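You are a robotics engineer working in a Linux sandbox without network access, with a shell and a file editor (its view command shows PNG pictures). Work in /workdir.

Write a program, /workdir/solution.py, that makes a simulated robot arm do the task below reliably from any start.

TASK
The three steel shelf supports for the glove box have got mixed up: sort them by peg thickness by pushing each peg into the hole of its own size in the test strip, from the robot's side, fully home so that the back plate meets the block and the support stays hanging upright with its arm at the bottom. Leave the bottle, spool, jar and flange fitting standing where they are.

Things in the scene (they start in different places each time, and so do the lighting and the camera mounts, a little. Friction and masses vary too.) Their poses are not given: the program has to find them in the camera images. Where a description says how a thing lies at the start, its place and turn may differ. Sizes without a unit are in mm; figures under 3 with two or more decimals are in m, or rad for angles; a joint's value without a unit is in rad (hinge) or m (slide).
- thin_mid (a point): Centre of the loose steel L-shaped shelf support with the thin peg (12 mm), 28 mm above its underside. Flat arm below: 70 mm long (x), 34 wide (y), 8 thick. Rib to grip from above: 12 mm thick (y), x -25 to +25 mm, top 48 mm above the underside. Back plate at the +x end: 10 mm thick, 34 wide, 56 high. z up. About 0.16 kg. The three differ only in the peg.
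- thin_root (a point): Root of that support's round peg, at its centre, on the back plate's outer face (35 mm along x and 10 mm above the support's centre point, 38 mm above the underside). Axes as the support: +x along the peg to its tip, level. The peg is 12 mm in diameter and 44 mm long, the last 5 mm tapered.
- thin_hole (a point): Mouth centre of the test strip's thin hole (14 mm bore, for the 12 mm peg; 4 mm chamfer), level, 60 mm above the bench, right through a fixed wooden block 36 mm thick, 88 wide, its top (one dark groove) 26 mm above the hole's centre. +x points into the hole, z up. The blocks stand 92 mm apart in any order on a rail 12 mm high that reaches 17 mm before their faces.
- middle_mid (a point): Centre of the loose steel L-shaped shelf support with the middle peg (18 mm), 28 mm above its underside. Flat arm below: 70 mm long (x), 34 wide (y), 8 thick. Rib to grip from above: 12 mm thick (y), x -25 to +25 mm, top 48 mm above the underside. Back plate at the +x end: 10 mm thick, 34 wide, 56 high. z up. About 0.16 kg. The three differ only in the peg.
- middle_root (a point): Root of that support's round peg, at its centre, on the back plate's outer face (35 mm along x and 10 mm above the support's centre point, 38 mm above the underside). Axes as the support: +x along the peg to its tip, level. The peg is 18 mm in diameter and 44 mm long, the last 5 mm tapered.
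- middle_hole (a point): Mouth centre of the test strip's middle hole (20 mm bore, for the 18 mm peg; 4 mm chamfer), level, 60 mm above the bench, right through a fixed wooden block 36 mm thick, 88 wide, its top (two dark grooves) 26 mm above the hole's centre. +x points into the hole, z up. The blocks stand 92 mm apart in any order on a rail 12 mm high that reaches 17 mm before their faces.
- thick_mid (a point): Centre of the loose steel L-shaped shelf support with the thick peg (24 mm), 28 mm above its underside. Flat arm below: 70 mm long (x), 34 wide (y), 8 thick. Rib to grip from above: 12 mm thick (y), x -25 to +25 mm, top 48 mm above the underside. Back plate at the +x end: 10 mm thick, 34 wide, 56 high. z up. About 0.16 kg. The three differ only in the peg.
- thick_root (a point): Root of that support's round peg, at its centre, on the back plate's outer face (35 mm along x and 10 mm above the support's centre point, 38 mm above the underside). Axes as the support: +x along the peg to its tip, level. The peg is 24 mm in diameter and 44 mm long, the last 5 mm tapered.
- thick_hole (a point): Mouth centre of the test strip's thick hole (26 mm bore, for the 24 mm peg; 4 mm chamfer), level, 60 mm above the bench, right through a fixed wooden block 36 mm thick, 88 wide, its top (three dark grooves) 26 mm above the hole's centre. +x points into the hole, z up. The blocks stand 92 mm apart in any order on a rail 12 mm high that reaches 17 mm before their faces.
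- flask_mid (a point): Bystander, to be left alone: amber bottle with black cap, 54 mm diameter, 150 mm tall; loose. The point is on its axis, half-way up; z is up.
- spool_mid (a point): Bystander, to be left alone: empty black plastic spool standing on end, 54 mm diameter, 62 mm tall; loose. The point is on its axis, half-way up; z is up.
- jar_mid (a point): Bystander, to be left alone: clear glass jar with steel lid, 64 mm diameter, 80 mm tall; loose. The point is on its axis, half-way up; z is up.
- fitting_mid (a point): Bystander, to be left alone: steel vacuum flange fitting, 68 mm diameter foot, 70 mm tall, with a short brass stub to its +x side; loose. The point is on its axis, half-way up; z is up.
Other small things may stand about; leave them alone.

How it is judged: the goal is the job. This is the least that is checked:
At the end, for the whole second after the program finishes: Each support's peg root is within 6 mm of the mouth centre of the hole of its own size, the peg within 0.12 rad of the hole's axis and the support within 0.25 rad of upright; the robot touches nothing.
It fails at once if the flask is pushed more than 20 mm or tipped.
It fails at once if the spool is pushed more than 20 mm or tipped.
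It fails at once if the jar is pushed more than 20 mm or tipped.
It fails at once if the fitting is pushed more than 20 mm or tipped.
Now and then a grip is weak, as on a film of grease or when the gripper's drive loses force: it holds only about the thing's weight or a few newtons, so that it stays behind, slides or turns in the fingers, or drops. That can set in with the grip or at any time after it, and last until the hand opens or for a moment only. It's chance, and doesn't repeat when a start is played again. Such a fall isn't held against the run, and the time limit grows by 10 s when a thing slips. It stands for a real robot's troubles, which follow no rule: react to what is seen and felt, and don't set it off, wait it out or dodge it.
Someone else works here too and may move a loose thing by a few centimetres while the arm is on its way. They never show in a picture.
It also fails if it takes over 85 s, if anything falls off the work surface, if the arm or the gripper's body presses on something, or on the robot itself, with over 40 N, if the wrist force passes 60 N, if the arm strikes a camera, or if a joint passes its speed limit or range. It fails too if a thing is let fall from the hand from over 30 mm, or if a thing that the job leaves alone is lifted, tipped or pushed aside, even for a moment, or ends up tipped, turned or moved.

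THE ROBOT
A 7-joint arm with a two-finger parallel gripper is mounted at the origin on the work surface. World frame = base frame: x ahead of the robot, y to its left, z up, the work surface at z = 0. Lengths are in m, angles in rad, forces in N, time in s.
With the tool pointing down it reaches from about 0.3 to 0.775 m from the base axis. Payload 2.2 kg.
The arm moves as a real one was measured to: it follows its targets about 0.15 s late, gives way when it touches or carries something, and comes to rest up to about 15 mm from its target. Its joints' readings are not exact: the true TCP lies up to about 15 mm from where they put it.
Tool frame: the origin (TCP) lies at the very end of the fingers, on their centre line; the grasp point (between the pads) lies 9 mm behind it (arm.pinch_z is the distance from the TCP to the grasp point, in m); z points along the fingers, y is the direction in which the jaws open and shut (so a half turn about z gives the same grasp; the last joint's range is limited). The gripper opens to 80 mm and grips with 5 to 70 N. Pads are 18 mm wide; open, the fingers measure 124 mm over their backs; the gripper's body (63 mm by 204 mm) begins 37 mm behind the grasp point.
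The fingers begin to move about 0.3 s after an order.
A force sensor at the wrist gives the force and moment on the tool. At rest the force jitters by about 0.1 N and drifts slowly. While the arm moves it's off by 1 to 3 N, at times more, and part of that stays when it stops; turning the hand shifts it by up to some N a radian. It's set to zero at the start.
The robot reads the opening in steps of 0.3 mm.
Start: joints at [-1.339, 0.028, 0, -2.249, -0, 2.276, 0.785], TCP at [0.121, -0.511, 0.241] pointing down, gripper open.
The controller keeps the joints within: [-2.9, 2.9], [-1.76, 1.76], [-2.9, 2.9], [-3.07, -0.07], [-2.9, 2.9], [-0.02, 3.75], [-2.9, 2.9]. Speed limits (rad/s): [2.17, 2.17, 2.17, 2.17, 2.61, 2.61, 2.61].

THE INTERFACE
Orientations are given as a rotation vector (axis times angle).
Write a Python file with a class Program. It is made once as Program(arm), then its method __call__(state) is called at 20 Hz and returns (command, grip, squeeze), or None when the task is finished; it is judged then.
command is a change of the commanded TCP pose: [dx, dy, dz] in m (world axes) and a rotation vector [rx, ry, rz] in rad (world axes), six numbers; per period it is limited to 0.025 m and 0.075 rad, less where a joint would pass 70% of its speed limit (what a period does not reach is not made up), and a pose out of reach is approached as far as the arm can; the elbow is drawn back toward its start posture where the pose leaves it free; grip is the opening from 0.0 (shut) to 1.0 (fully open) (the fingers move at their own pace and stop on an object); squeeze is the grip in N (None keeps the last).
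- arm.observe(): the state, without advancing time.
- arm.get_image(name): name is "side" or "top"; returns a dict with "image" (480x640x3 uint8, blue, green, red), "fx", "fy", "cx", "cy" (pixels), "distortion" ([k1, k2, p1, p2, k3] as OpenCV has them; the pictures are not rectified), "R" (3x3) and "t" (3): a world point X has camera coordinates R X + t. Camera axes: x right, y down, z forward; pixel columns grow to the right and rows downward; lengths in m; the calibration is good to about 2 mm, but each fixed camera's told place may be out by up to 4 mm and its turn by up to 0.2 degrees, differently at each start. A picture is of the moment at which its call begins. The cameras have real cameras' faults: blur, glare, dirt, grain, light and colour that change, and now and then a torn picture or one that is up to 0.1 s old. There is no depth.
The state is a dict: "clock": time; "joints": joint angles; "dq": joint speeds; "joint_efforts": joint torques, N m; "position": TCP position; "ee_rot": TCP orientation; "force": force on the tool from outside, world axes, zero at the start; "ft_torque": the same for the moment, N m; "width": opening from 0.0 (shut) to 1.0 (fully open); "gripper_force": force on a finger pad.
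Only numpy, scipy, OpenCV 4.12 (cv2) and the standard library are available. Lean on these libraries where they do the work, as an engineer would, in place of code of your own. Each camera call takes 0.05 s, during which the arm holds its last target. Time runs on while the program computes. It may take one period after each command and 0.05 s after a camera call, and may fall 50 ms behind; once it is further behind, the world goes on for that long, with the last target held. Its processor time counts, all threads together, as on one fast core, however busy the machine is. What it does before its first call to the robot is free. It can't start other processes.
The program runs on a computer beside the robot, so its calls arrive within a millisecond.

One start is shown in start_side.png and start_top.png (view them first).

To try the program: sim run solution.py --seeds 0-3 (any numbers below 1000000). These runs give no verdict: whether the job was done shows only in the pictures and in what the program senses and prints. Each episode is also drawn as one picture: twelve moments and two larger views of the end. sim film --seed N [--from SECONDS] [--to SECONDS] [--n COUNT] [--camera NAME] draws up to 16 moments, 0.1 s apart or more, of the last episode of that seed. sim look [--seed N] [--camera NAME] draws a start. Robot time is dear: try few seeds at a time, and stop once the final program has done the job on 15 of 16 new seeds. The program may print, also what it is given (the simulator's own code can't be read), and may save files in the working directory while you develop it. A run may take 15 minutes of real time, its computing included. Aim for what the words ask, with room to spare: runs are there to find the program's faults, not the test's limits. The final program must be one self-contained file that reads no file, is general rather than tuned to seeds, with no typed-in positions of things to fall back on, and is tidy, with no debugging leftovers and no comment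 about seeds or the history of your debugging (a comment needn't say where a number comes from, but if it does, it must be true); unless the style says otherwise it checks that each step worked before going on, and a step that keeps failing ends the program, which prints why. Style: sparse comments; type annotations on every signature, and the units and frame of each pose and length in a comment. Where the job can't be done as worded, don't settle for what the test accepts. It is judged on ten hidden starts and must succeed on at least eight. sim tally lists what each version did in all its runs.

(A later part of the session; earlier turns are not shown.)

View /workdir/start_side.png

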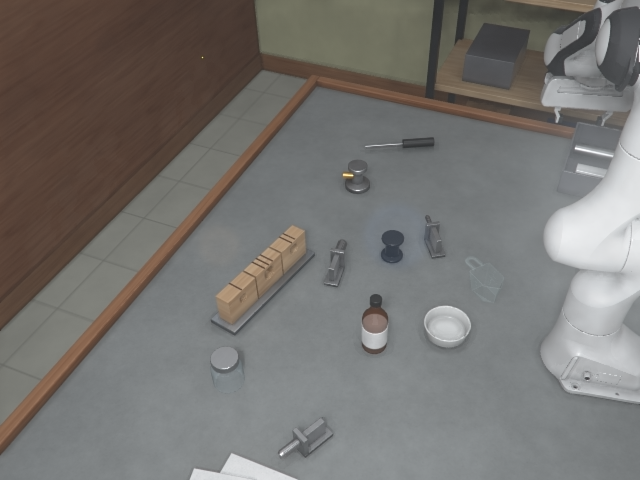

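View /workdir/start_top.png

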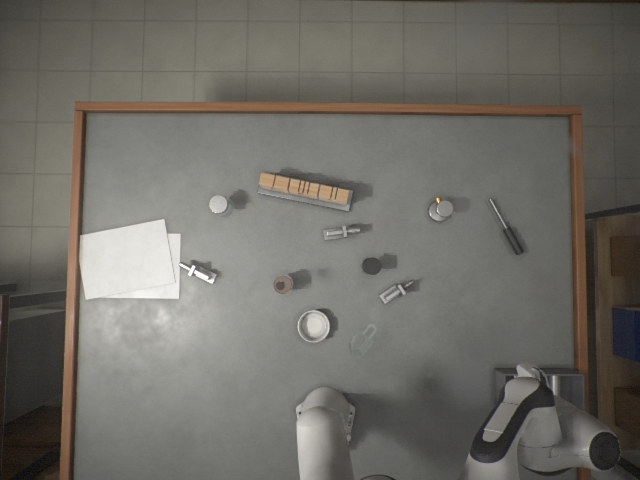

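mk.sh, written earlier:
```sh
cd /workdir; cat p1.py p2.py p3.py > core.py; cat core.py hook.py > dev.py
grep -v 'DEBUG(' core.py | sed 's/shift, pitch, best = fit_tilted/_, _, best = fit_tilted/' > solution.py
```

```bash
cd /workdir && cat mk.sh && cat p2.py
```

```bash
cd /workdir && head -c 29000 p3.py
```

```bash
cd /workdir && tail -c +29001 p3.py; cat hook.py
```

```text
cd /workdir; cat p1.py p2.py p3.py > core.py; cat core.py hook.py > dev.py
grep -v 'DEBUG(' core.py | sed 's/shift, pitch, best = fit_tilted/_, _, best = fit_tilted/' > solution.py


# ---------------------------------------------------------------- planning

OPENING, RELEASE_OPENING = 0.044, 0.022  # m
PEG_LENGTH = PEG_TIP - PEG_ROOT
TRAVEL_Z = 0.178  # TCP height at which the empty hand clears everything, m
CARRY_HEIGHTS = (0.108, 0.175)  # of the support's underside, m; the last clears everything
SPEED, TURN_SPEED = 0.40, 1.3  # m/s, rad/s
NEAREST = 0.37  # how close to the base axis the TCP passes, m
CORNER_DEPTH = 0.0105  # how far the fingers reach over the corner of a fallen support's plate, m
RIGHTING = 1.42  # how far the hand turns a fallen support; the bench does the rest, rad
AMPLE_GAP, FAIR_GAP, SLIM_GAP, LEAST_GAP = 0.018, 0.009, 0.005, 0.001  # m
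# Ways into a hole: how far before its mouth the peg's tip starts (m), and at what slant in plan (rad).
ENTRIES = [(0.010, 0.0), (0.005, 0.0)] + [(0.006, sign * slant) for slant in (0.18, 0.32, 0.46) for sign in (1, -1)]


def room(origins: Array, axes: Array, boxes: Array, balls: Array) -> Array:
    """For each pose of the boxes, the least gap to the balls, m."""
    reach = np.linalg.norm(np.abs(boxes[..., :2]).max((0, 1))) + 0.05
    near = balls[np.linalg.norm(balls[:, :2] - origins[:, None, :2], axis=-1).min(0) < reach + balls[:, 3]]
    local = (near[:, :3] - origins[:, None]).astype(np.float32) @ axes.astype(np.float32)
    return (box_distance(local, boxes) - near[:, 3]).min(1, initial=0.05)


def hand_room(poses: Array, opening: float, balls: Array) -> Array:
    return room(poses[:, :3], tool_axes(poses), np.vstack([HAND_BOXES, finger_boxes(opening)]), balls)


def support_room(places: Array, balls: Array) -> Array:
    return room(places[:, :3], turn(places[:, 3]), SUPPORT_SOLID, balls)


def hand_at(places: Array, grips: Array) -> Array:
    """Hand poses for supports' places. A grip is the TCP's x, z (m), pitch and yaw (rad) in the support's frame."""
    x, y, z, yaw = np.moveaxis(places, -1, 0)
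    ahead, up, pitch, twist = np.moveaxis(grips, -1, 0)
    x, y = x + ahead * np.cos(yaw), y + ahead * np.sin(yaw)
    return np.stack(np.broadcast_arrays(x, y, z + up, yaw + twist, pitch), -1)


def place_of(poses: Array, grips: Array) -> Array:
    """The inverse of hand_at."""
    x, y, z, yaw, _ = np.moveaxis(poses, -1, 0)
    ahead, up, _, twist = np.moveaxis(grips, -1, 0)
    return np.stack([x - ahead * np.cos(yaw - twist), y - ahead * np.sin(yaw - twist), z - up, yaw - twist], -1)


def raised(pose: Array, height: Any) -> Array:
    return pose + np.multiply.outer(height, np.eye(pose.shape[-1])[2])


def at_height(pose: Array, z: float) -> Array:
    return raised(pose, z - pose[2])


def unpitched(pose: Array) -> Array:
    return pose * [1, 1, 1, 1, 0]


def bearing(pose: Array) -> Array:
    return np.arctan2(pose[..., 1], pose[..., 0])


def joint_7(pose: Array) -> Array:
    """Roughly the last joint's angle for hand poses."""
    return np.pi / 4 + bearing(pose) - pose[..., 3]


def duration(start: Array, end: Array) -> Array:
    """The least time for straight moves between hand poses, s."""
    change = end - start
    turning = np.maximum.reduce([np.hypot(change[..., 3], 1.8 * change[..., 4]),
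                                 np.abs(bearing(end) - bearing(start)) / 0.9,
                                 np.abs(joint_7(end) - joint_7(start)) / 1.2])
    return np.maximum(np.linalg.norm(change[..., :3], axis=-1) / SPEED, turning / TURN_SPEED)


def leg(start: Array, end: Array) -> Array:
    """Hand poses after start up to end, on a straight line but for a bend around the robot's base."""
    poses = np.linspace(start, end, 13)
    radii = np.hypot(poses[:, 0], poses[:, 1])
    poses[:, :2] *= np.maximum(min(NEAREST, radii[0], radii[-1]) / radii, 1)[:, None]
    return poses[1:]


@dataclass
class Way:
    """A support's way into a hole; depths are those of the peg's tip beyond the mouth, m."""
    home: Array  # place
    standoff: float  # m
    slant: float  # rad

    def place(self, depth: Any) -> Array:
        """The support's places at given depths; the slant fades as the bore takes the peg."""
        depth = np.asarray(depth, float)
        allowed = 0.0011 / np.maximum(depth - 0.008, 1e-4) * np.clip((0.036 - depth) / 0.016, 0, 1)
        yaw = self.home[3] + np.clip(self.slant, -allowed, allowed)
        x, y, z = to_world(self.home, np.array([PEG_ROOT + 0.004, 0, 0]))
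        behind = PEG_TIP + 0.004 - depth
        return np.stack(np.broadcast_arrays(x - behind * np.cos(yaw), y - behind * np.sin(yaw), z, yaw), -1)

    def depth(self, place: Array) -> float:
        tip = to_world(place, np.array([PEG_TIP, 0, 0]))
        return (tip - self.home[:3]) @ turn(self.home[3])[:, 0] - PEG_ROOT


def rib_grips() -> Array:
    """Grips on the rib that miss the back plate. A twisted one turns the support straight as it closes."""
    grips = np.array(list(itertools.product((0.007, 0.0, -0.007, -0.014), (0.029, 0.034, 0.038),
                                            (0, -0.13, 0.13, -0.26, 0.26),
                                            (0, -0.15, 0.15, -0.3, 0.3, -0.45, 0.45, -0.6, 0.6, -0.75, 0.75))))
    poses = hand_at(np.zeros(4), grips)
    plate = np.array([[0.025, y, z, 0] for y in np.linspace(-0.017, 0.017, 9) for z in (0.03, 0.056)])
    gaps = [room(poses[:, :3], tool_axes(poses), finger_boxes(opening), plate) for opening in (OPENING, 0.03)]
    return grips[np.minimum(*gaps) > 0.006]


RIB_GRIPS = rib_grips()


def merit(gap: Array) -> Array:
    return np.minimum(gap, AMPLE_GAP) + 2 * np.minimum(gap, FAIR_GAP)


def pick_room(place: Array, grips: Array, balls: Array) -> Array:
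    """Clearance of the open hand on its way down, and of the support if the grip turns it, m."""
    poses = hand_at(place, grips)
    gaps = [hand_room(raised(poses, height), OPENING, balls) for height in (0, 0.03)]
    swung = place_of(poses, grips * [1, 1, 1, 0])
    swing = np.minimum(*(support_room(raised(swung, height), balls) for height in (0, 0.02)))
    return np.minimum.reduce([*gaps, np.where(grips[:, 3] != 0, swing - 0.003, 0.05)])


def best_entries(scene: Scene, support: Thing, grips: Array) -> tuple[Array, Array]:
    """For each grip the index of the best way into the support's hole, and its clearance in m."""
    home, loose, strip = scene.home(support), scene.obstacles(support, scene.strip), scene.strip.balls()
    final = hand_at(home, grips)
    seated = np.minimum(hand_room(final, RELEASE_OPENING, loose),
                        2 * room(final[:, :3], tool_axes(final), HAND_BOXES, strip))
    gaps = []
    for standoff, slant in ENTRIES:
        places = Way(home, standoff, slant).place([-standoff, 0.006, 0.012, 0.017, 0.024])
        places = np.vstack([places, raised(places[0], np.array([0.025, 0.05]))])
        poses = hand_at(places[:, None], grips).reshape(-1, 5)
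        hand = hand_room(poses, RIB, np.vstack([loose, strip])).reshape(len(places), -1).min(0)
        gaps.append(np.minimum(np.minimum(hand, seated), support_room(places, loose).min() + 0.002))
        if gaps[0][np.abs(grips[:, :3] - RIB_GRIPS[0, :3]).sum(1).argmin()] >= AMPLE_GAP:
            break
    cost = np.array([0.3 * (0.01 - standoff) + 0.012 * abs(slant) for standoff, slant in ENTRIES[:len(gaps)]])
    best = (merit(np.array(gaps)) - cost[:, None]).argmax(0)
    return best, np.array(gaps)[best, np.arange(len(grips))]


@dataclass
class Grasp:
    pose: Array  # the hand's, when it closes
    grip: Array  # once closed
    twisted: bool
    gap: float  # the least clearance at the pick and at the hole, m
    stopover: Optional[Array] = None  # a place at which to change to another grip


def unwound(place: Array, grip: Array, now: Array) -> Array:
    """The place with its yaw a whole number of turns off, to suit the last joint's range and the hand's pose now."""
    options = place + np.outer(np.arange(-3, 4), [0, 0, 0, 2 * np.pi])
    poses = hand_at(options, grip)
    return options[np.argmin(100 * np.maximum(np.abs(joint_7(poses)) - 2.72, 0) + duration(now, poses))]


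def plate_corner(side: int, lean: float) -> Array:
    """The TCP (support frame, m) on the plate's top corner, the fingers leaning (rad) from side * y toward z."""
    return np.array([0.030, side * (0.017 - CORNER_DEPTH * np.cos(lean)), 0.056 - CORNER_DEPTH * np.sin(lean)])


def best_leaning(poses: Array, gaps: Array, now: Array, balls: Array) -> tuple[int, float]:
    """Of strongly pitched hand poses, the index of one with room that the arm takes easily, and its clearance in m."""
    gaps = np.minimum.reduce([gaps, *(hand_room(raised(poses, z), OPENING, balls) for z in (0, 0.03, 0.06, 0.09))])
    inward = -np.sin(poses[:, 4]) * np.cos(poses[:, 3] - bearing(poses))
    wrist = np.hypot(poses[:, 0], poses[:, 1]) - 0.2 * inward
    lean = np.abs(poses[:, 4])
    # Leaning toward the base takes the wrist near its singular posture.
    excess = np.array([np.abs(joint_7(poses)) + 1.2 * lean - 2.7, np.abs(wrist - 0.55) - 0.18, 0.1 * (inward - 0.1)])
    strain = np.maximum(excess, 0).sum(0) + 0.02 * np.abs(lean - 0.72)
    best = int(np.argmax(merit(gaps) - strain - 0.003 * duration(now, poses)))
    return best, float(gaps[best])


def plan_corner_grasp(scene: Scene, support: Thing, now: Array) -> Grasp:
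    """A grasp across the plate of a fallen support."""
    axes, origin = lying(support.side)
    poses = np.array([np.r_[to_world(support.place, axes @ plate_corner(support.side, lean) + origin),
                            support.place[3] + (halves - support.side / 2) * np.pi, (-1) ** halves * lean]
                      for lean in (0.3, 0.44, 0.58, 0.72, 0.86) for halves in range(-4, 5)])
    best, gap = best_leaning(poses, np.ones(len(poses)), now, scene.obstacles(support))
    return Grasp(poses[best], np.r_[0, 0, 0, poses[best, 3] - support.place[3]], False, gap)


def plan_standing(scene: Scene, support: Thing, pick: Array) -> tuple[Array, float]:
    """The hand pose that stands a fallen support up where one has stood or lain, and its clearance in m."""
    turns = np.arange(-12, 13) * np.pi / 8
    places = np.array([np.r_[spot[:3], support.place[3] + t] for spot in (support.place, *scene.starts) for t in turns])
    corner, pitch = plate_corner(support.side, abs(pick[4])), pick[4] - np.sign(pick[4]) * RIGHTING
    poses = np.array([np.r_[to_world(p, corner), pick[3] + p[3] - support.place[3], pitch] for p in places])
    balls = scene.obstacles(support)
    best, gap = best_leaning(poses, support_room(places, balls) - 0.012, pick, balls)
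    return poses[best], gap


def plan_stopover(scene: Scene, support: Thing, grips: Array) -> tuple[Array, float]:
    """A place where a support has stood, turned so that there is room for all the grips, and its clearance in m."""
    balls = scene.obstacles(support)
    yaws = support.place[3] + np.arange(-6, 6) * np.pi / 6
    places = np.array([np.r_[spot[:3], yaw] for spot in scene.starts for yaw in yaws])
    gaps = np.minimum([pick_room(p, grips, balls).min() for p in places], support_room(places, balls) - 0.006)
    best = np.argmax(merit(gaps) - 0.002 * duration(hand_at(support.place, grips[0]), hand_at(places, grips[0])))
    return places[best], gaps[best]


def plan_grasp(scene: Scene, support: Thing, now: Array, stop_over: bool = False) -> Grasp:
    """The plainest grasp with room both where the support stands and at its hole, or else at a stopover."""
    if support.side:
        return plan_corner_grasp(scene, support, now)
    held = RIB_GRIPS * [1, 1, 1, 0]
    distinct, which = np.unique(held, axis=0, return_inverse=True)
    at_hole = best_entries(scene, support, distinct)[1][which]
    at_pick = pick_room(support.place, RIB_GRIPS, scene.obstacles(support))
    insecure = (RIB_GRIPS[:, 0] < -0.01) | (RIB_GRIPS[:, 1] > 0.036)
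    oddness = np.abs(RIB_GRIPS - RIB_GRIPS[0]) @ [0.25, 0.2, 0.012, 0.02] + 0.004 * insecure
    goal, stopover = scene.home(support), None
    if support.place[2] > 0:
        at_hole, oddness = at_pick, oddness + np.abs(RIB_GRIPS[:, 3])
    elif stop_over:
        grips = held[[np.argmax(merit(gaps) - oddness) for gaps in (at_pick, at_hole)]]
        stopover, gap = plan_stopover(scene, support, grips)
        goal, at_hole = stopover, pick_room(stopover, held, scene.obstacles(support)).clip(max=min(gap, at_hole.max()))
    best = np.argmax(merit(np.minimum(at_pick, at_hole)) + 0.5 * (merit(at_pick) + merit(at_hole)) - 1.5 * oddness)
    options = []
    for halves in range(-4, 5):
        sign = (-1) ** halves
        pose = hand_at(support.place, RIB_GRIPS[best] * [1, 1, sign, 1] + [0, 0, 0, np.pi * halves])
        grip = held[best] * [1, 1, sign, 1] + [0, 0, 0, np.pi * (halves % 2)]
        end = hand_at(unwound(goal, grip, pose), grip)
        beyond = max(abs(joint_7(pose)), abs(joint_7(end)) + 0.3 * (at_hole[best] < AMPLE_GAP), 2.72) - 2.72
        options.append((100 * beyond + duration(now, pose) + 1.5 * duration(pose, end), pose, grip))
    _, pose, grip = min(options, key=lambda option: option[0])
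    return Grasp(pose, grip, RIB_GRIPS[best, 3] != 0, float(min(at_pick[best], at_hole[best])), stopover)


def plan_carry(start: Array, end: Array, grip: Array, balls: Array) -> Array:
    """Hand poses that take a held support from above one place to above another, as low as the way allows."""
    def route_room(route: Array) -> Array:
        legs = [np.linspace(a, b, 2 + int(duration(a, b) / 0.07)) for a, b in zip(route, route[1:])]
        poses = np.vstack(legs)
        gaps = np.minimum(hand_room(poses, RIB, balls), support_room(place_of(poses, grip), balls))
        along = np.r_[0, np.cumsum(duration(poses[:-1], poses[1:]))]
        needed = np.minimum(gaps[0] + 0.03 * along, gaps[-1] + 0.03 * (along[-1] - along))
        return (gaps - np.clip(needed - 0.002, 0.004, 0.022)).min()

    a, b = hand_at(start, grip), hand_at(end, grip)
    vias = [(a + b) / 2] + [np.r_[x, y, 0, yaw, a[4]] for x in np.arange(0.40, 0.68, 0.065)
                            for y in np.arange(-0.3, 0.31, 0.075) for yaw in (a[3], (a[3] + b[3]) / 2, b[3])]
    routes = np.array([[at_height(p, z + grip[1]) for p in (a, via, b)] for z in CARRY_HEIGHTS for via in vias])
    cost = duration(routes[:, :-1], routes[:, 1:]).sum(1) + 14 * routes[:, 0, 2]
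    highest = routes[-len(vias)]
    cheaper = np.flatnonzero(cost < cost[-len(vias)])
    return next((r for r in routes[cheaper[np.argsort(cost[cheaper])]][:90] if route_room(r) >= 0), highest)
```

```text


# ---------------------------------------------------------------- motion

PERIOD = 0.05  # s
SQUEEZE = 60.0  # N
LAG_PERIODS = 4
ERROR_WEIGHTS = np.array([1, 1, 1, 0.07, 0.07, 0.07])  # a turn counts as the shift of a peg's tip, m per rad
# Per joint, fitted to logged moves: how much later than the average it follows (s), and its dead band (rad).
EXTRA_LAG = np.array([-0.03, 0.0, -0.02, 0.005, 0.01, 0.05, 0.0])
DEAD_BAND = np.array([0.001, 0.0065, 0.001, 0.005, 0.007, 0.012, 0.003])


class BadGrip(Setback):
    """The support is still held, but may have sunk or turned in the fingers."""


def shortened(vector: Array, limit: float) -> Array:
    return vector * min(1, limit / (np.linalg.norm(vector) + 1e-12))


class Robot:
    """Makes the calibrated TCP follow a reference hand pose, and watches force and grip."""

    def __init__(self, arm: Any) -> None:
        self.arm, self.state = arm, arm.observe()
        self.calibration = Calibration()
        self.target_position = np.array(self.state["position"])  # as commanded so far, in the robot's own readings, m
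        self.target_turn = Rotation.from_rotvec(self.state["ee_rot"])
        self.reference = np.zeros(5)
        self.reference = self.pose()
        self.history = deque([self.reference] * LAG_PERIODS, LAG_PERIODS)
        self.trim = np.zeros(6)  # world shift and turn, m and rad
        self.heading, self.pace = np.zeros(7), 0.0  # each joint's last direction; the recent TCP speed, m/s
        self.opening, self.squeeze, self.holding = OPENING, SQUEEZE, False
        self.faltered = False  # whether the pads have lost force during the present grip
        self.forces: deque[Array] = deque([np.zeros(3)], 4)
        self.zero = np.zeros(3)  # world, N

    def tool(self) -> tuple[Array, Array]:
        return self.calibration.tool(self.state)

    def pose(self) -> Array:
        position, axes = self.tool()
        yaw = self.reference[3] + wrap(np.arctan2(axes[1, 0], axes[0, 0]) - self.reference[3])
        return np.r_[position, yaw, -np.arcsin(axes[2, 0])]

    def error(self, pose: Array) -> Array:
        """The shift (m) and turn (rad) in world axes from the TCP to a hand pose."""
        position, axes = self.tool()
        return np.r_[pose[:3] - position, Rotation.from_matrix(tool_axes(pose) @ axes.T).as_rotvec()]

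    def width(self) -> float:
        return self.state["width"] * FULL_OPENING

    def force(self) -> Array:
        return self.state["force"] - self.zero

    def tare(self) -> None:
        self.zero = np.mean(self.forces, 0)

    def offset(self, reference: Array) -> Array:
        """The shift (m) and turn (rad) in world axes to add to the next hand pose so that the true TCP follows it."""
        position, rotation = self.state["position"], Rotation.from_rotvec(self.state["ee_rot"])
        frames = joint_frames(self.state["joints"])
        jacobian = np.vstack([np.cross(frames[:, :3, 2], position - frames[:, :3, 3]).T, frames[:, :3, 2].T])
        turned = Rotation.from_matrix(tool_axes(reference) @ tool_axes(self.reference).T).as_rotvec()
        travel = np.r_[reference[:3] - self.reference[:3], turned]
        moved = np.linalg.pinv(jacobian, 0.02) @ travel
        # After a fast move the arm coasts through its dead band, and what was trimmed elsewhere no longer holds.
        self.pace = max(0.95 * self.pace, np.linalg.norm(travel[:3]) / PERIOD)
        fast = np.clip((self.pace - 0.07) / 0.08, 0, 1)
        self.trim *= 1 - 0.15 * np.clip(np.linalg.norm(travel[:2]) / 0.005, 0, 1)
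        self.heading = np.clip(self.heading + moved / 0.001, 0.7 * fast - 1, 1 - 0.7 * fast)
        true_position, true_axes = self.tool()
        misread = np.r_[position - true_position, (rotation * Rotation.from_matrix(true_axes.T)).as_rotvec()]
        return self.trim + jacobian @ (DEAD_BAND * self.heading + EXTRA_LAG * moved / PERIOD) + misread

    def step(self, reference: Array, gain: float = 0.0, free: Array = np.eye(3)) -> Steps:
        """One period; gain trims the following error, in position only within the projection free."""
        error = self.error(self.history[0])
        self.trim += gain * np.r_[np.clip(free @ error[:3], -0.004, 0.004), np.clip(error[3:], -0.02, 0.02)]
        offset = self.offset(reference)
        wanted = Rotation.from_rotvec(offset[3:]) * Rotation.from_matrix(tool_axes(reference))
        shift = shortened(reference[:3] + offset[:3] - self.target_position, 0.0245)
        twist = shortened((wanted * self.target_turn.inv()).as_rotvec(), 0.074)
        self.target_position = self.target_position + shift
        self.target_turn = Rotation.from_rotvec(twist) * self.target_turn
        self.reference = reference
        self.history.append(reference)
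        yield np.r_[shift, twist], self.opening / FULL_OPENING, self.squeeze
        self.forces.append(self.state["force"])
        self.faltered = self.holding and (self.faltered or self.state["gripper_force"] < 0.7 * SQUEEZE)
        if self.holding and self.width() < RIB - 0.004:
            self.holding = False
            raise Setback("it slipped out of the fingers")

    def wait(self, seconds: float, gain: float = 0.0) -> Steps:
        for _ in range(round(seconds / PERIOD)):
            yield from self.step(self.reference, gain)

    def halt(self) -> None:
        """Makes the present pose the reference."""
        self.reference = self.pose()
        self.history.extend([self.reference] * LAG_PERIODS)

    def relax(self, lean: Array) -> None:
        """Stops pressing on things, but for a lean (world, m)."""
        self.reference = np.r_[self.pose()[:3] + lean, self.reference[3:]]
        self.history.extend([self.reference] * LAG_PERIODS)
        self.trim[:3], self.heading[:] = 0, 0

    def move(self, *poses: Array, speed: float = SPEED, limit: float = 25.0, wary: bool = False) -> Steps:
        """Moves through hand poses; stops if the wrist force passes limit (N) or, when wary, if the grip falters."""
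        route = np.vstack([self.reference, *map(leg, (self.reference, *poses), poses)])
        lengths = np.linalg.norm(np.diff(route[:, :3], axis=0), axis=1)
        times = np.r_[0, np.cumsum(np.maximum(duration(route[:-1], route[1:]), lengths / speed) + 1e-6)]
        ramp = int(np.clip(3 + 8 * times[-1], 3, 8))
        clock = np.linspace(0, times[-1], int(np.ceil(times[-1] / PERIOD)) + 1)
        path = np.array([np.interp(clock, times, column) for column in route.T]).T
        path = ndimage.uniform_filter1d(np.pad(path, ((ramp, ramp), (0, 0)), "edge"), ramp, 0, mode="nearest")
        for pose in path[ramp // 2 + 1:len(path) - ramp // 2]:
            change = pose - self.history[0]
            vertical = np.linalg.norm(change[:2]) < 0.002 and abs(change[3]) < 0.02
            yield from self.step(pose, 0.12 * vertical, np.diag([1, 1, 0.7 * (speed < 0.13)]))
            if wary and self.faltered:
                self.halt()
                raise BadGrip("the grip has weakened")
            if np.linalg.norm(self.force()) > limit:
                self.halt()
                raise Setback("the hand met something on its way")
        self.reference = route[-1]

    def settle(self, tolerance: float, patience: float = 0.7) -> Steps:
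        """Trims until the TCP rests within tolerance (m) of the reference, for at most patience seconds."""
        error = 0.0
        for tick in range(round(patience / PERIOD)):
            yield from self.step(self.reference, 0.16 * (tick >= 2))
            error = np.linalg.norm(self.error(self.reference) * ERROR_WEIGHTS)
            if tick >= 2 and error < tolerance and self.still():
                return
        if error > 0.015:
            yield from self.catch_up()

    def catch_up(self) -> Steps:
        """Makes up for commands that the controller has dropped."""
        for _ in range(3):
            yield from self.wait(0.5)
            goal, error = self.reference, self.error(self.reference)
            if np.linalg.norm(error * ERROR_WEIGHTS) < 0.012:
                return
            DEBUG(None, f"catch up {error*1e3}")
            self.halt()
            self.target_position = self.target_position - error[:3]
            self.target_turn = Rotation.from_rotvec(-error[3:]) * self.target_turn
            yield from self.move(goal, speed=0.1)
        raise Setback("the arm does not reach its target")

    def still(self) -> bool:
        return np.abs(self.state["dq"][:6]).max() < 0.04 and abs(self.state["dq"][6]) < 0.1

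    def lower(self, floor: float) -> Steps:
        """Sinks until stopped or to the TCP height floor (m), gripping lightly so that a tilted load levels out."""
        self.tare()
        while self.force()[2] < 6 and self.reference[2] > floor:
            near = self.reference[2] < floor + 0.04
            self.squeeze = 10.0 if near else self.squeeze
            yield from self.step(raised(self.reference, -0.003 if near else -0.007))
        yield from self.wait(0.15)
        self.relax(np.zeros(3))

    def set_opening(self, opening: float) -> Steps:
        """Opens the fingers, or closes them until they stop."""
        self.opening, self.holding = opening, False
        widths = deque([self.width()], 4)
        for tick in range(36):
            yield from self.step(self.reference)
            widths.append(self.width())
            if abs(self.width() - opening) < 0.002 or (tick > 10 and np.ptp(widths) < 0.0004):
                break

    def pictures(self, shifts: Array, count: int) -> list[View]:
        """The top and the side view; the state becomes that of their moment."""
        top, side = [], []
        for _ in range(count):
            top.append(self.arm.get_image("top"))
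            self.state = self.arm.observe()
            side.append(self.arm.get_image("side"))
        return [View(top, shifts[0]), View(side, shifts[1])]


# ---------------------------------------------------------------- the job

PUSH = 14.0  # N
MOST_PLAY = 0.006  # how far the hand can sway sideways with a peg in its own hole, m
MOST_TRIES, MOST_GRIPS = 4, 5  # per support, and per try
SLIDES = np.arange(-0.008, 0.018, 0.003)  # how far a support may sit forward of where it was gripped, m
# Where to try the peg, across and above the expected mouth, m.
PROBES = ((0, 0), (0, 0.0045), (-0.005, 0), (0.005, 0), (0, -0.0045))


class Program:
    def __init__(self, arm: Any) -> None:
        self.robot = Robot(arm)
        self.scene: Scene
        self.placed: set[Thing] = set()
        self.misses: Counter[Thing] = Counter()  # pushes that did not go in
        self.lost: dict[Thing, Array] = {}  # with the world x, y where each was last known, m
        self.touched = False  # whether the hand may have moved the support it is working on
        self.grip = np.zeros(4)  # on the held support, as for hand_at
        self.pick = np.zeros(5)  # the hand pose at which that support was picked up
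        self.aim = -0.0012  # how far left of where it is seen the hand finds a hole, m
        self.steps = self.run()

    def __call__(self, state: dict) -> Optional[tuple]:
        self.robot.state = state
        return next(self.steps, None)

    def say(self, text: str) -> None:
        print(f"{self.robot.state['clock']:5.1f} s: {text}")

    def label(self, support: Thing) -> str:
        return f"the {NAMES[self.scene.size(support)]} support"

    def run(self) -> Steps:
        try:
            yield from self.survey()
            yield from self.sort()
            self.say("all three supports hang in their holes")
        except Setback as reason:
            self.say(f"giving up: {reason}")

    def survey(self) -> Steps:
        for attempt in range(3):
            try:
                views = self.robot.pictures(np.zeros((2, 3)), 3)
                self.scene = Scene(views)
                self.robot.calibration.anchor(views, raised(self.scene.strip.place[:3], BLOCK_TOP))
                return
            except Setback:
                if attempt == 2:
                    raise
                yield from self.robot.wait(0.3)

    def sort(self) -> Steps:
        failures = dict.fromkeys(self.scene.supports, 0)
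        while True:
            if len(self.placed) == 3:
                yield from self.inspect()
            while self.lost:
                yield from self.recover(*self.lost.popitem())
            if len(self.placed) == 3:
                return
            support, grasp = self.choose()
            failures[support] += 1
            if failures[support] > MOST_TRIES:
                raise Setback(f"{self.label(support)} failed {MOST_TRIES} times")
            try:
                grasp = yield from self.approach(support, grasp, failures[support] == 1)
                if support.side:
                    yield from self.stand_up(support, grasp)
                    continue
                if grasp.stopover is not None:
                    yield from self.relocate(support, grasp)
                    continue
                if support.place[2] > 0:
                    yield from self.reseat(support, grasp)
                else:
                    yield from self.deliver(support, grasp)
                yield from self.release(support)
                self.say(f"{self.label(support)} is home")
            except Setback as reason:
                self.say(f"{self.label(support)}: {reason}")
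                yield from self.let_go(support)

    def choose(self) -> tuple[Thing, Grasp]:
        """The thinnest support with room to work, so that a peg taken for the wrong size shows early."""
        plans = []
        for support in sorted(set(self.scene.supports) - self.placed, key=lambda s: (not s.side, self.scene.size(s))):
            plans.append((support, plan_grasp(self.scene, support, self.robot.reference)))
            if plans[-1][1].gap >= FAIR_GAP + 0.004:
                break
        if max(grasp.gap for _, grasp in plans) < SLIM_GAP:
            plans += [(support, plan_grasp(self.scene, support, self.robot.reference, True)) for support, _ in plans]
        support, grasp = max(plans, key=lambda plan: plan[1].gap - 0.004 * (plan[1].stopover is not None))
        if grasp.gap < LEAST_GAP:
            raise Setback(f"there is no room to bring {self.label(support)} home without touching something else")
        return support, grasp

    def look(self, count: int = 1) -> list[View]:
        """Takes pictures, improves the calibration with them, and blanks the robot out."""
        robot = self.robot
        views = robot.pictures(self.scene.shifts, count)
        if np.abs(robot.state["dq"]).max() < 0.2:
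            robot.calibration.update(views, robot.state)
        solids = arm_solids(robot.state["joints"], *robot.tool(), robot.width())
        for view in views:
            view.blank(solids)
        return views

    def follow(self, views: Sequence[View], near: Array, within: float, skip: Optional[Thing] = None) -> bool:
        """Updates the loose things on the bench within a distance (m) of a place; true if any has been moved."""
        moved = False
        for thing in self.scene.others(skip)[1:]:
            if thing.place[2] == 0 and np.linalg.norm(thing.place[:2] - near[:2]) < within:
                before = thing.place
                self.scene.follow(views, thing)
                moved |= np.linalg.norm((thing.place - before) * [1, 1, 1, 0.06]) > 0.005
        return moved

    def approach(self, support: Thing, grasp: Grasp, first: bool) -> Steps:
        """Brings the open fingers around the rib, looking twice on the way for things that were moved."""
        robot = self.robot
        robot.opening, self.touched = OPENING, False
        if support.side:
            yield from robot.move(unpitched(at_height(grasp.pose, TRAVEL_Z)))
        for height, speed, tolerance, within in ((TRAVEL_Z, SPEED, 0.008, np.inf), (0.10, 0.2, 0.015, 0.2)):
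            yield from robot.move(at_height(grasp.pose, height), speed=speed)
            yield from robot.settle(tolerance, 0.8 if height == TRAVEL_Z else 0.3)
            before = support.place
            if self.follow(self.look(), support.place, within):
                self.say("something has been moved")
                grasp = plan_grasp(self.scene, support, robot.reference, grasp.stopover is not None)
                if grasp.gap < LEAST_GAP or height != TRAVEL_Z:
                    raise Setback("the grasp has to be planned afresh")
                yield from robot.move(at_height(grasp.pose, height))
            else:
                grasp.pose[:4] += support.place - before
            if first and height == TRAVEL_Z and not support.seen:
                self.lost[support] = support.place[:2]
                raise Setback("it cannot be made out where it stood")
        if not robot.calibration.seen():
            raise Setback("the cameras have not made out the wrist")
        robot.tare()
        self.touched, self.pick = True, grasp.pose
        yield from robot.move(raised(grasp.pose, 0.001), speed=0.10, limit=8)  # the arm tends to stop a little low
        return grasp

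    def close(self, support: Thing, twist: float) -> Steps:
        """Closes on the support and notes the grip as it turned out; twist (rad) is its yaw on the support."""
        robot = self.robot
        yield from robot.settle(0.003, 0.5)
        robot.squeeze = SQUEEZE
        yield from robot.set_opening(0.0)
        if abs(robot.width() - (PLATE if support.side else RIB)) > 0.002:
            raise Setback("the fingers did not close on it as planned")
        robot.holding = True
        pose, heading = robot.pose(), turn(support.place[3])[:, 0]
        self.grip = np.r_[(pose[:3] - support.place[:3]) @ heading, pose[2] - support.place[2], pose[4], twist]

    def deliver(self, support: Thing, grasp: Grasp) -> Steps:
        """Takes a support from the bench into its hole, gripping it anew whenever it may have shifted."""
        yield from self.close(support, grasp.grip[3])
        for _ in range(MOST_GRIPS):
            try:
                way = yield from self.carry(support, grasp.twisted)
                misfit = yield from self.insert(support, way)
                if not misfit:
                    return
                self.scene.odds, self.misses[support] = self.scene.rivals(support, misfit), 0
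                self.say(f"the peg is too {'thick' if misfit > 0 else 'thin'} for that hole; "
                         f"taking it for {self.label(support)}")
            except BadGrip as reason:
                self.say(f"{self.label(support)}: {reason}; gripping anew")
                yield from self.regrip(support)
        raise Setback("it keeps shifting in the fingers")

    def relocate(self, support: Thing, grasp: Grasp) -> Steps:
        """Stands a support where it can be gripped in the way that its hole calls for."""
        robot = self.robot
        yield from self.close(support, grasp.grip[3])
        end = hand_at(unwound(grasp.stopover, self.grip, robot.reference), self.grip)
        yield from self.haul(support, end, True)
        yield from robot.settle(0.004)
        yield from self.set_down(support, True)
        yield from self.let_go(support)

    def stand_up(self, support: Thing, grasp: Grasp) -> Steps:
        """Lifts a fallen support by its plate, turns it upright and sets it down."""
        robot = self.robot
        end, gap = plan_standing(self.scene, support, grasp.pose)
        DEBUG(self, f"  stand {grasp.pose*1e3} -> {end*1e3} gap {gap*1e3:.0f}")
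        if gap < LEAST_GAP:
            raise Setback("there is no room to stand it up")
        yield from robot.settle(0.0012, 1.0)
        yield from self.close(support, grasp.grip[3])
        lifted, turned = (at_height(pose, CARRY_HEIGHTS[-1] + end[2]) for pose in (grasp.pose, end))
        yield from robot.move(lifted, unpitched(lifted), unpitched(turned), turned, speed=0.25)
        yield from robot.settle(0.005)
        yield from robot.move(raised(end, 0.02), speed=0.16)
        robot.holding = False
        yield from robot.lower(end[2] - 0.003)
        yield from robot.set_opening(OPENING)
        yield from self.let_go(support)

    def reseat(self, support: Thing, grasp: Grasp) -> Steps:
        """Pushes a support on that hangs part of the way in its hole."""
        yield from self.close(support, grasp.grip[3])
        way = Way(unwound(self.scene.home(support), self.grip, self.robot.reference), 0.0, 0.0)
        if not (yield from self.push(way, way.depth(support.place))):
            self.robot.holding = False
            raise Setback("it is stuck in its hole")

    def over(self, pose: Array) -> bool:
        """Whether the hand is about straight above or below a hand pose."""
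        return bool(np.abs((pose - self.robot.reference) * [1, 1, 0, 0.3, 0]).max() < 0.036)

    def haul(self, support: Thing, end: Array, wary: bool) -> Steps:
        """Lifts the held support and brings it above a hand pose."""
        robot, grip = self.robot, self.grip
        yield from robot.move(at_height(robot.reference, max(robot.reference[2], CARRY_HEIGHTS[0] + grip[1])),
                              speed=0.2, wary=wary)
        route = plan_carry(place_of(robot.reference, grip), place_of(end, grip), grip, self.scene.obstacles(support))
        if route[0, 2] > robot.reference[2] + 0.005:
            yield from robot.move(route[0], speed=0.25)
        yield from robot.move(*route[1:])

    def set_down(self, support: Thing, right_here: bool) -> Steps:
        """Stands the held support on the bench and opens the fingers: right here, or else where it was picked up."""
        robot = self.robot
        if not right_here and not self.over(self.pick):
            yield from self.haul(support, self.pick, False)
            yield from robot.settle(0.004)
        robot.holding = False
        yield from robot.lower(self.grip[1] - 0.002)
        support.place = at_height(place_of(robot.pose(), self.grip), 0.0)
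        yield from robot.set_opening(RELEASE_OPENING)

    def regrip(self, support: Thing) -> Steps:
        """Lets the bench level the support, as near by as there is room, and grips it again."""
        robot, balls = self.robot, self.scene.obstacles(support)
        below = at_height(place_of(robot.reference, self.grip), 0.0)
        places = np.array([shifted(below, -back, 0, 0) for back in (0, 0.01, 0.02, 0.03)])
        poses = hand_at(places, self.grip)
        roomy = np.minimum(hand_room(poses, RELEASE_OPENING, balls) - 0.005, support_room(places, balls)) > 0.002
        if roomy.argmax() > 0 and not self.over(self.pick):
            yield from robot.move(at_height(poses[roomy.argmax()], robot.reference[2]), speed=0.1)
        yield from self.set_down(support, roomy.any())
        robot.tare()
        yield from robot.move(at_height(robot.reference, self.grip[1]), speed=0.06, limit=10)
        yield from self.close(support, self.grip[3])

    def way_in(self, support: Thing) -> tuple[Way, Array, float]:
        """The best way into the support's hole, the hand pose at its start, and its clearance in m."""
        best, gap = best_entries(self.scene, support, self.grip[None])
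        home = unwound(self.scene.home(support), self.grip, self.robot.reference)
        way = Way(shifted(home, 0, self.aim, 0), *ENTRIES[best[0]])
        return way, hand_at(way.place(-way.standoff), self.grip), gap[0]

    def carry(self, support: Thing, twisted: bool) -> Steps:
        """Takes the support to the mouth of its hole and returns the way in."""
        robot = self.robot
        way, start, _ = self.way_in(support)
        if self.over(start):
            yield from robot.move(at_height(robot.reference, start[2]), speed=0.08, wary=True)
        else:
            yield from self.haul(support, start, True)
        yield from robot.settle(0.008)
        views = self.look()
        self.follow(views, way.home, 0.22, support)
        level = self.check_grip(views, twisted)
        way, start, gap = self.way_in(support)
        if gap < -0.002:
            raise Setback("there is no room at its hole with this grip")
        if np.abs(start - robot.reference)[[0, 1, 3]].max() > 0.003:
            yield from robot.move(at_height(start, robot.reference[2]), speed=0.1)
        robot.tare()
        yield from robot.move(start, speed=0.12 if gap >= FAIR_GAP else 0.07, limit=9)
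        if robot.faltered or not level:
            raise BadGrip("the grip has weakened" if robot.faltered else "it looks tilted or sunk")
        return way

    def check_grip(self, views: Sequence[View], loose: bool) -> bool:
        """Corrects the grip if the support sits further along; false if it has sunk or turned in the fingers."""
        place = place_of(self.robot.pose(), self.grip)
        pinch = np.array([self.grip[0], 0, self.grip[1] + self.robot.arm.pinch_z])
        _, _, expected = fit_tilted(views, support_model, place, pinch, [0], [0.0012] * 3, 1)
        along = [fit_tilted(views, support_model, shifted(place, x, 0, 0), pinch, [0], [0.0012] * 3, 1) for x in SLIDES]
        index = int(np.argmax([score for _, _, score in along]))
        slide, level = SLIDES[index] + along[index][0][0], along[index][2]
        shift, pitch, best = fit_tilted(views, support_model, place, pinch, np.arange(-0.3, 0.9, 0.1), [0.003, 0, 0.003], 4)
        DEBUG(self, f"  held {expected:.2f} level {level:.2f} {slide*1e3:.1f} best {best:.2f} {shift*1e3} {pitch:.2f}")
        if best > level + 0.035:
            return False
        if level > expected + (0.02 if loose else 0.05) and (slide > 0 or not self.robot.faltered):
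            self.grip = self.grip - [slide, 0, 0, 0]
        return True

    def insert(self, support: Thing, way: Way) -> Steps:
        """Pushes the peg home and returns 0, or draws back and returns 1 if it is too thick and -1 if too thin.

        A first miss is blamed on the grip; only with a new grip are places around the mouth tried.
        """
        robot = self.robot
        for tries, probe in enumerate(PROBES):
            probing = Way(shifted(way.home, 0, *probe), way.standoff, way.slant)
            if tries:
                yield from robot.move(hand_at(probing.place(-way.standoff), self.grip), speed=0.05)
            yield from robot.settle(0.002, 0.6)
            home = yield from self.push(probing, -way.standoff)
            if home and (yield from self.fits(support, probing)):
                self.aim += 0.4 * (robot.pose() - hand_at(way.home, self.grip))[:3] @ turn(way.home[3])[:, 1]
                return 0
            depths = np.linspace(way.depth(place_of(robot.pose(), self.grip)), -way.standoff, 12)
            yield from robot.move(*hand_at(probing.place(depths), self.grip), speed=0.05, limit=40)
            yield from robot.settle(0.004, 0.4)
            if home:
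                return -1
            self.misses[support] += not robot.faltered
            if robot.faltered or self.misses[support] == 1 or not self.check_grip(self.look(), True):
                raise BadGrip("the peg missed the hole")
            if self.scene.may_be(support, 1, 0.5 + self.misses[support]):
                return 1
        raise Setback("the peg does not go in")

    def fits(self, support: Thing, way: Way) -> Steps:
        """If the peg that is home may be thinner than it looked, feels its play; pushes it home again if it fits."""
        if not self.scene.may_be(support, -1, 8.0):
            return True
        robot, ends = self.robot, []
        inward, left, _ = turn(way.home[3]).T
        middle = robot.reference - np.r_[0.010 * inward, 0, 0]
        yield from robot.move(middle, speed=0.06)
        for press, ticks in ((6.0, 20), (-6.0, 30)):  # to the left, N
            for _ in range(ticks):
                excess = robot.force() + press * left
                yield from robot.step(robot.reference + np.r_[0.0002 * (excess - excess @ inward * inward), 0, 0])
            ends.append(robot.pose()[:3] @ left)
            DEBUG(self, f"  sway {robot.force()} {(robot.pose()-middle)*1e3}")
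        yield from robot.move(middle, speed=0.06)
        DEBUG(self, f"  play {(ends[0]-ends[1])*1e3:.1f}")
        if ends[0] - ends[1] > MOST_PLAY:
            return False
        yield from self.push(way, way.depth(place_of(robot.pose(), self.grip)))
        return True

    def push(self, way: Way, depth: float) -> Steps:
        """Pushes the peg on from a depth (m) until it stops, yielding sideways; true if it is then home."""
        robot, grip = self.robot, self.grip
        inward = turn(way.home[3])[:, 0]
        sideways = np.eye(3) - np.outer(inward, inward)
        robot.tare()
        give, stalled, reached = np.zeros(3), 0, deque([-1.0], 4)
        while stalled < 3 and depth < PEG_LENGTH + 0.045:
            force = robot.force()
            push, lateral = -force @ inward, sideways @ force
            reached.append(way.depth(place_of(robot.pose(), grip)))
```

```text
           stalled = stalled + 1 if push > PUSH - 3 and np.ptp(reached) < 0.0008 else 0
            pace = 0.04 if reached[-1] > (0.02 if way.slant else 0.006) else 0.022
            depth += PERIOD * pace * np.clip((PUSH - push) / 5, -1, 1)
            give += 0.00008 * (lateral - shortened(lateral, 1.5))
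            untouched = reached[-1] < 0.004 and np.linalg.norm(force) < 2.5
            lead = np.clip(depth - reached[-1] - 0.008, 0, None)  # the slant follows the peg, not the push
            pose = hand_at(way.place(depth - lead), grip) + np.r_[give + lead * inward, 0, 0]
            yield from robot.step(pose, 0.15 * untouched, sideways)
        DEBUG(self, f"  reached {reached[-1]*1e3:.1f} off {(robot.pose()[:3] - hand_at(way.place(reached[-1]), grip)[:3])*1e3} give {give*1e3} F {force}")
        robot.relax(0.001 * inward)
        return reached[-1] > PEG_LENGTH - 0.007

    def release(self, support: Thing) -> Steps:
        """Lets go of a support that is home, and draws the fingers back from its plate as they rise."""
        robot = self.robot
        self.scene.seat(support)
        self.placed.add(support)
        yield from robot.set_opening(RELEASE_OPENING)
        back = robot.reference - np.r_[0.008 * turn(support.place[3])[:, 0], 0, 0]
        yield from robot.move(raised(back, 0.004), at_height(back, TRAVEL_Z), speed=0.22, limit=40)

    def let_go(self, support: Thing) -> Steps:
        """Frees the hand after a setback, first putting the support back if it is still held."""
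        robot = self.robot
        try:
            if robot.holding:
                yield from self.set_down(support, False)
        except Setback:
            if robot.holding:
                raise
        if self.touched and support not in self.placed:
            self.lost[support] = robot.pose()[:2]
        yield from robot.set_opening(max(robot.width() + 0.004, RELEASE_OPENING))
        clear = at_height(robot.reference, max(TRAVEL_Z, robot.reference[2]))
        yield from robot.move(clear, unpitched(clear), speed=0.22, limit=40)

    def hanging(self, views: Sequence[View], support: Thing) -> tuple[float, float]:
        """How far the support's peg root stands out of its hole (m), and the score of its hanging there."""
        home, fits = self.scene.home(support), []
        for out in np.arange(0.002, 0.036, 0.008):
            place = shifted(home, -out, 0, -0.002)
            shift, _, score = fit_tilted(views, hung_model, place, np.array([PEG_ROOT, 0, PEG_Z]),
                                         [-0.09] if out < 0.01 else [-0.1, -0.18], [0.002, 0.001, 0.001], 2)
            fits.append((out - shift[0], score))
        return max(fits, key=lambda f: f[1])

    def recover(self, support: Thing, near: Array) -> Steps:
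        """Finds a support again, on the bench or in its hole, first around a world x, y (m) and then anywhere."""
        scene = self.scene
        for window in ((near - 0.17, near + 0.17), WORKSPACE):
            if window is WORKSPACE:
                yield from self.step_aside()
            yield from self.robot.settle(0.01, 0.4)
            views = self.look(3)
            search = Search(views, *window)
            found = {side: search.find(partial(lying_model, side=side), ALL_YAWS, scene.others(support), 5)[0]
                     for side in (0, 1, -1)}
            # The outline of a lying support fits other things more readily.
            scores = {side: score * (0.8 if side else 1) for side, (_, score) in found.items()}
            side = max(scores, key=scores.get)
            place, score = found[side][0], scores[side]
            DEBUG(self, f"  sides {[(s, round(f[1], 2)) for s, f in found.items()]}")
            out, hung = self.hanging(views, support)
            DEBUG(self, f"  found {place*1e3} {score:.2f} was {support.score:.2f}; hung {out*1e3:.1f} {hung:.2f}")
            if hung > score:
                place, score, side = shifted(scene.home(support), -out, 0, -0.003), hung, 0
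            support.place = place
            support.lay(side)
            if score > (0.62 if window is WORKSPACE else 0.75) * support.score and share_in_sight(views, support) > 0.6:
                self.follow(views, place, 0.25, support)
                return
        raise Setback(f"{self.label(support)} is neither standing nor lying on its side anywhere in sight")

    def step_aside(self) -> Steps:
        """Takes the arm to where it hides neither the strip nor the place it was over."""
        robot = self.robot
        pose = np.r_[0.36, 0.3 if robot.reference[1] < -0.2 else -0.3, 0.22, robot.reference[3], 0]
        pose[3] += joint_7(pose) - np.clip(joint_7(pose), -2.5, 2.5)
        yield from robot.move(pose)

    def inspect(self) -> Steps:
        """Checks by sight that every support hangs fully home."""
        yield from self.step_aside()
        yield from self.robot.settle(0.01)
        views = self.look(3)
        for support in self.scene.supports:
            out, score = self.hanging(views, support)
            DEBUG(self, f"  {self.label(support)} score {score:.2f} was {support.score:.2f}")
            if out < 0.0065 and score > 0.4 * support.score:
                self.say(f"{self.label(support)} is seen hanging, its root {out * 1000:.0f} mm before the mouth")
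            else:
                self.say(f"{self.label(support)} does not look home")
                self.placed.discard(support)
                self.lost[support] = support.place[:2]


import pickle, time, traceback
np.set_printoptions(precision=1, suppress=True, linewidth=200)
def DEBUG(s, t): s.say(t) if s else print(t)
Base = Program
class Spy:
    def __init__(s, arm): s.arm = arm; s.frames = []; s.pinch_z = arm.pinch_z
    def get_image(s, n):
        f = s.arm.get_image(n); s.frames.append((n, f)); return f
    def observe(s): return s.arm.observe()
class Program(Base):
    def __init__(s, arm):
        s.arm = Spy(arm); super().__init__(s.arm); s.log = []; s.looks = []; s.tag = ''; s.text=[]
    def say(s, t):
        s.text.append(t); super().say(t)
    def look(s, count=1):
        v = super().look(count)
        s.looks.append(dict(tag=s.tag, st=s.robot.state, n=len(s.arm.frames), count=count, tool=s.robot.tool(), pose=s.robot.pose(), est=s.robot.calibration.estimate.copy(), rows=len(s.robot.calibration.rows), grip=s.grip.copy(), places=[t.place.copy() for t in s.scene.others(None)], sup=getattr(s,'cur',None)))
        return v
    def survey(s):
        yield from super().survey()
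        o = sorted(s.scene.odds.values()); s.say(f'strip {s.scene.strip.place*1e3} holes {s.scene.holes} margin {o[-1]-o[-2]:.1f} ' + ' '.join(f'{s.scene.size(t)}:{t.place*1e3}' for t in s.scene.supports))
    def approach(s, sup, grasp, first):
        s.tag = 'pick'; s.cur=s.scene.supports.index(sup); s.say(f'pick {s.scene.size(sup)} gap {grasp.gap*1e3:.0f} grip {grasp.grip*1e3} twist {wrap(2*(grasp.pose[3]-sup.place[3]))/2:.2f}')
        return (yield from super().approach(sup, grasp, first))
    def close(s, sup, grasp):
        yield from super().close(sup, grasp); s.tag = 'held'; g = s.grip
        s.say(f'  gripped {g*1e3} w {s.robot.width()*1e3:.1f} F {s.robot.state["gripper_force"]:.0f}'); return g
    def push(s, *a):
        s.say(f'  insert {a[0].standoff} {a[0].slant}'); r = yield from super().push(*a)
        return r
    def inspect(s):
        s.tag = 'inspect'; return (yield from super().inspect())
    def recover(s, *a):
        s.tag = 'recover'; return (yield from super().recover(*a))
    def __call__(s, st):
        try: r = super().__call__(st)
        except Exception: traceback.print_exc(); r = None
        s.log.append((st, s.robot.reference.copy(), s.robot.pose(), s.robot.zero.copy(), s.robot.holding))
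        s.cmds=getattr(s,'cmds',[])+[(s.robot.target_position.copy(),s.robot.target_turn.as_rotvec())]
        if r is None or st['clock'] > 84.5:
            fr = [(n, {**f, 'image': cv2.imencode('.png', f['image'], [cv2.IMWRITE_PNG_COMPRESSION, 1])[1]}) for n, f in s.arm.frames]
            name = '/workdir/runs/r%d.pkl' % (time.time_ns() // 10**6 % 10**8); print(name, 'weak', [round(l[0]['clock'],1) for l in s.log if l[4] and l[0]['gripper_force']<45][::8], s.robot.calibration.estimate[:9]*1e3, 'dq', np.max([np.abs(l[0]['dq']) for l in s.log],0)/[2.17,2.17,2.17,2.17,2.61,2.61,2.61]*100)
            pickle.dump(dict(frames=fr, log=s.log, looks=s.looks, shifts=s.scene.shifts, text=s.text, cmds=s.cmds, scores=[t.score for t in s.scene.others(None)]), open(name, 'wb')); return None
        return r
```

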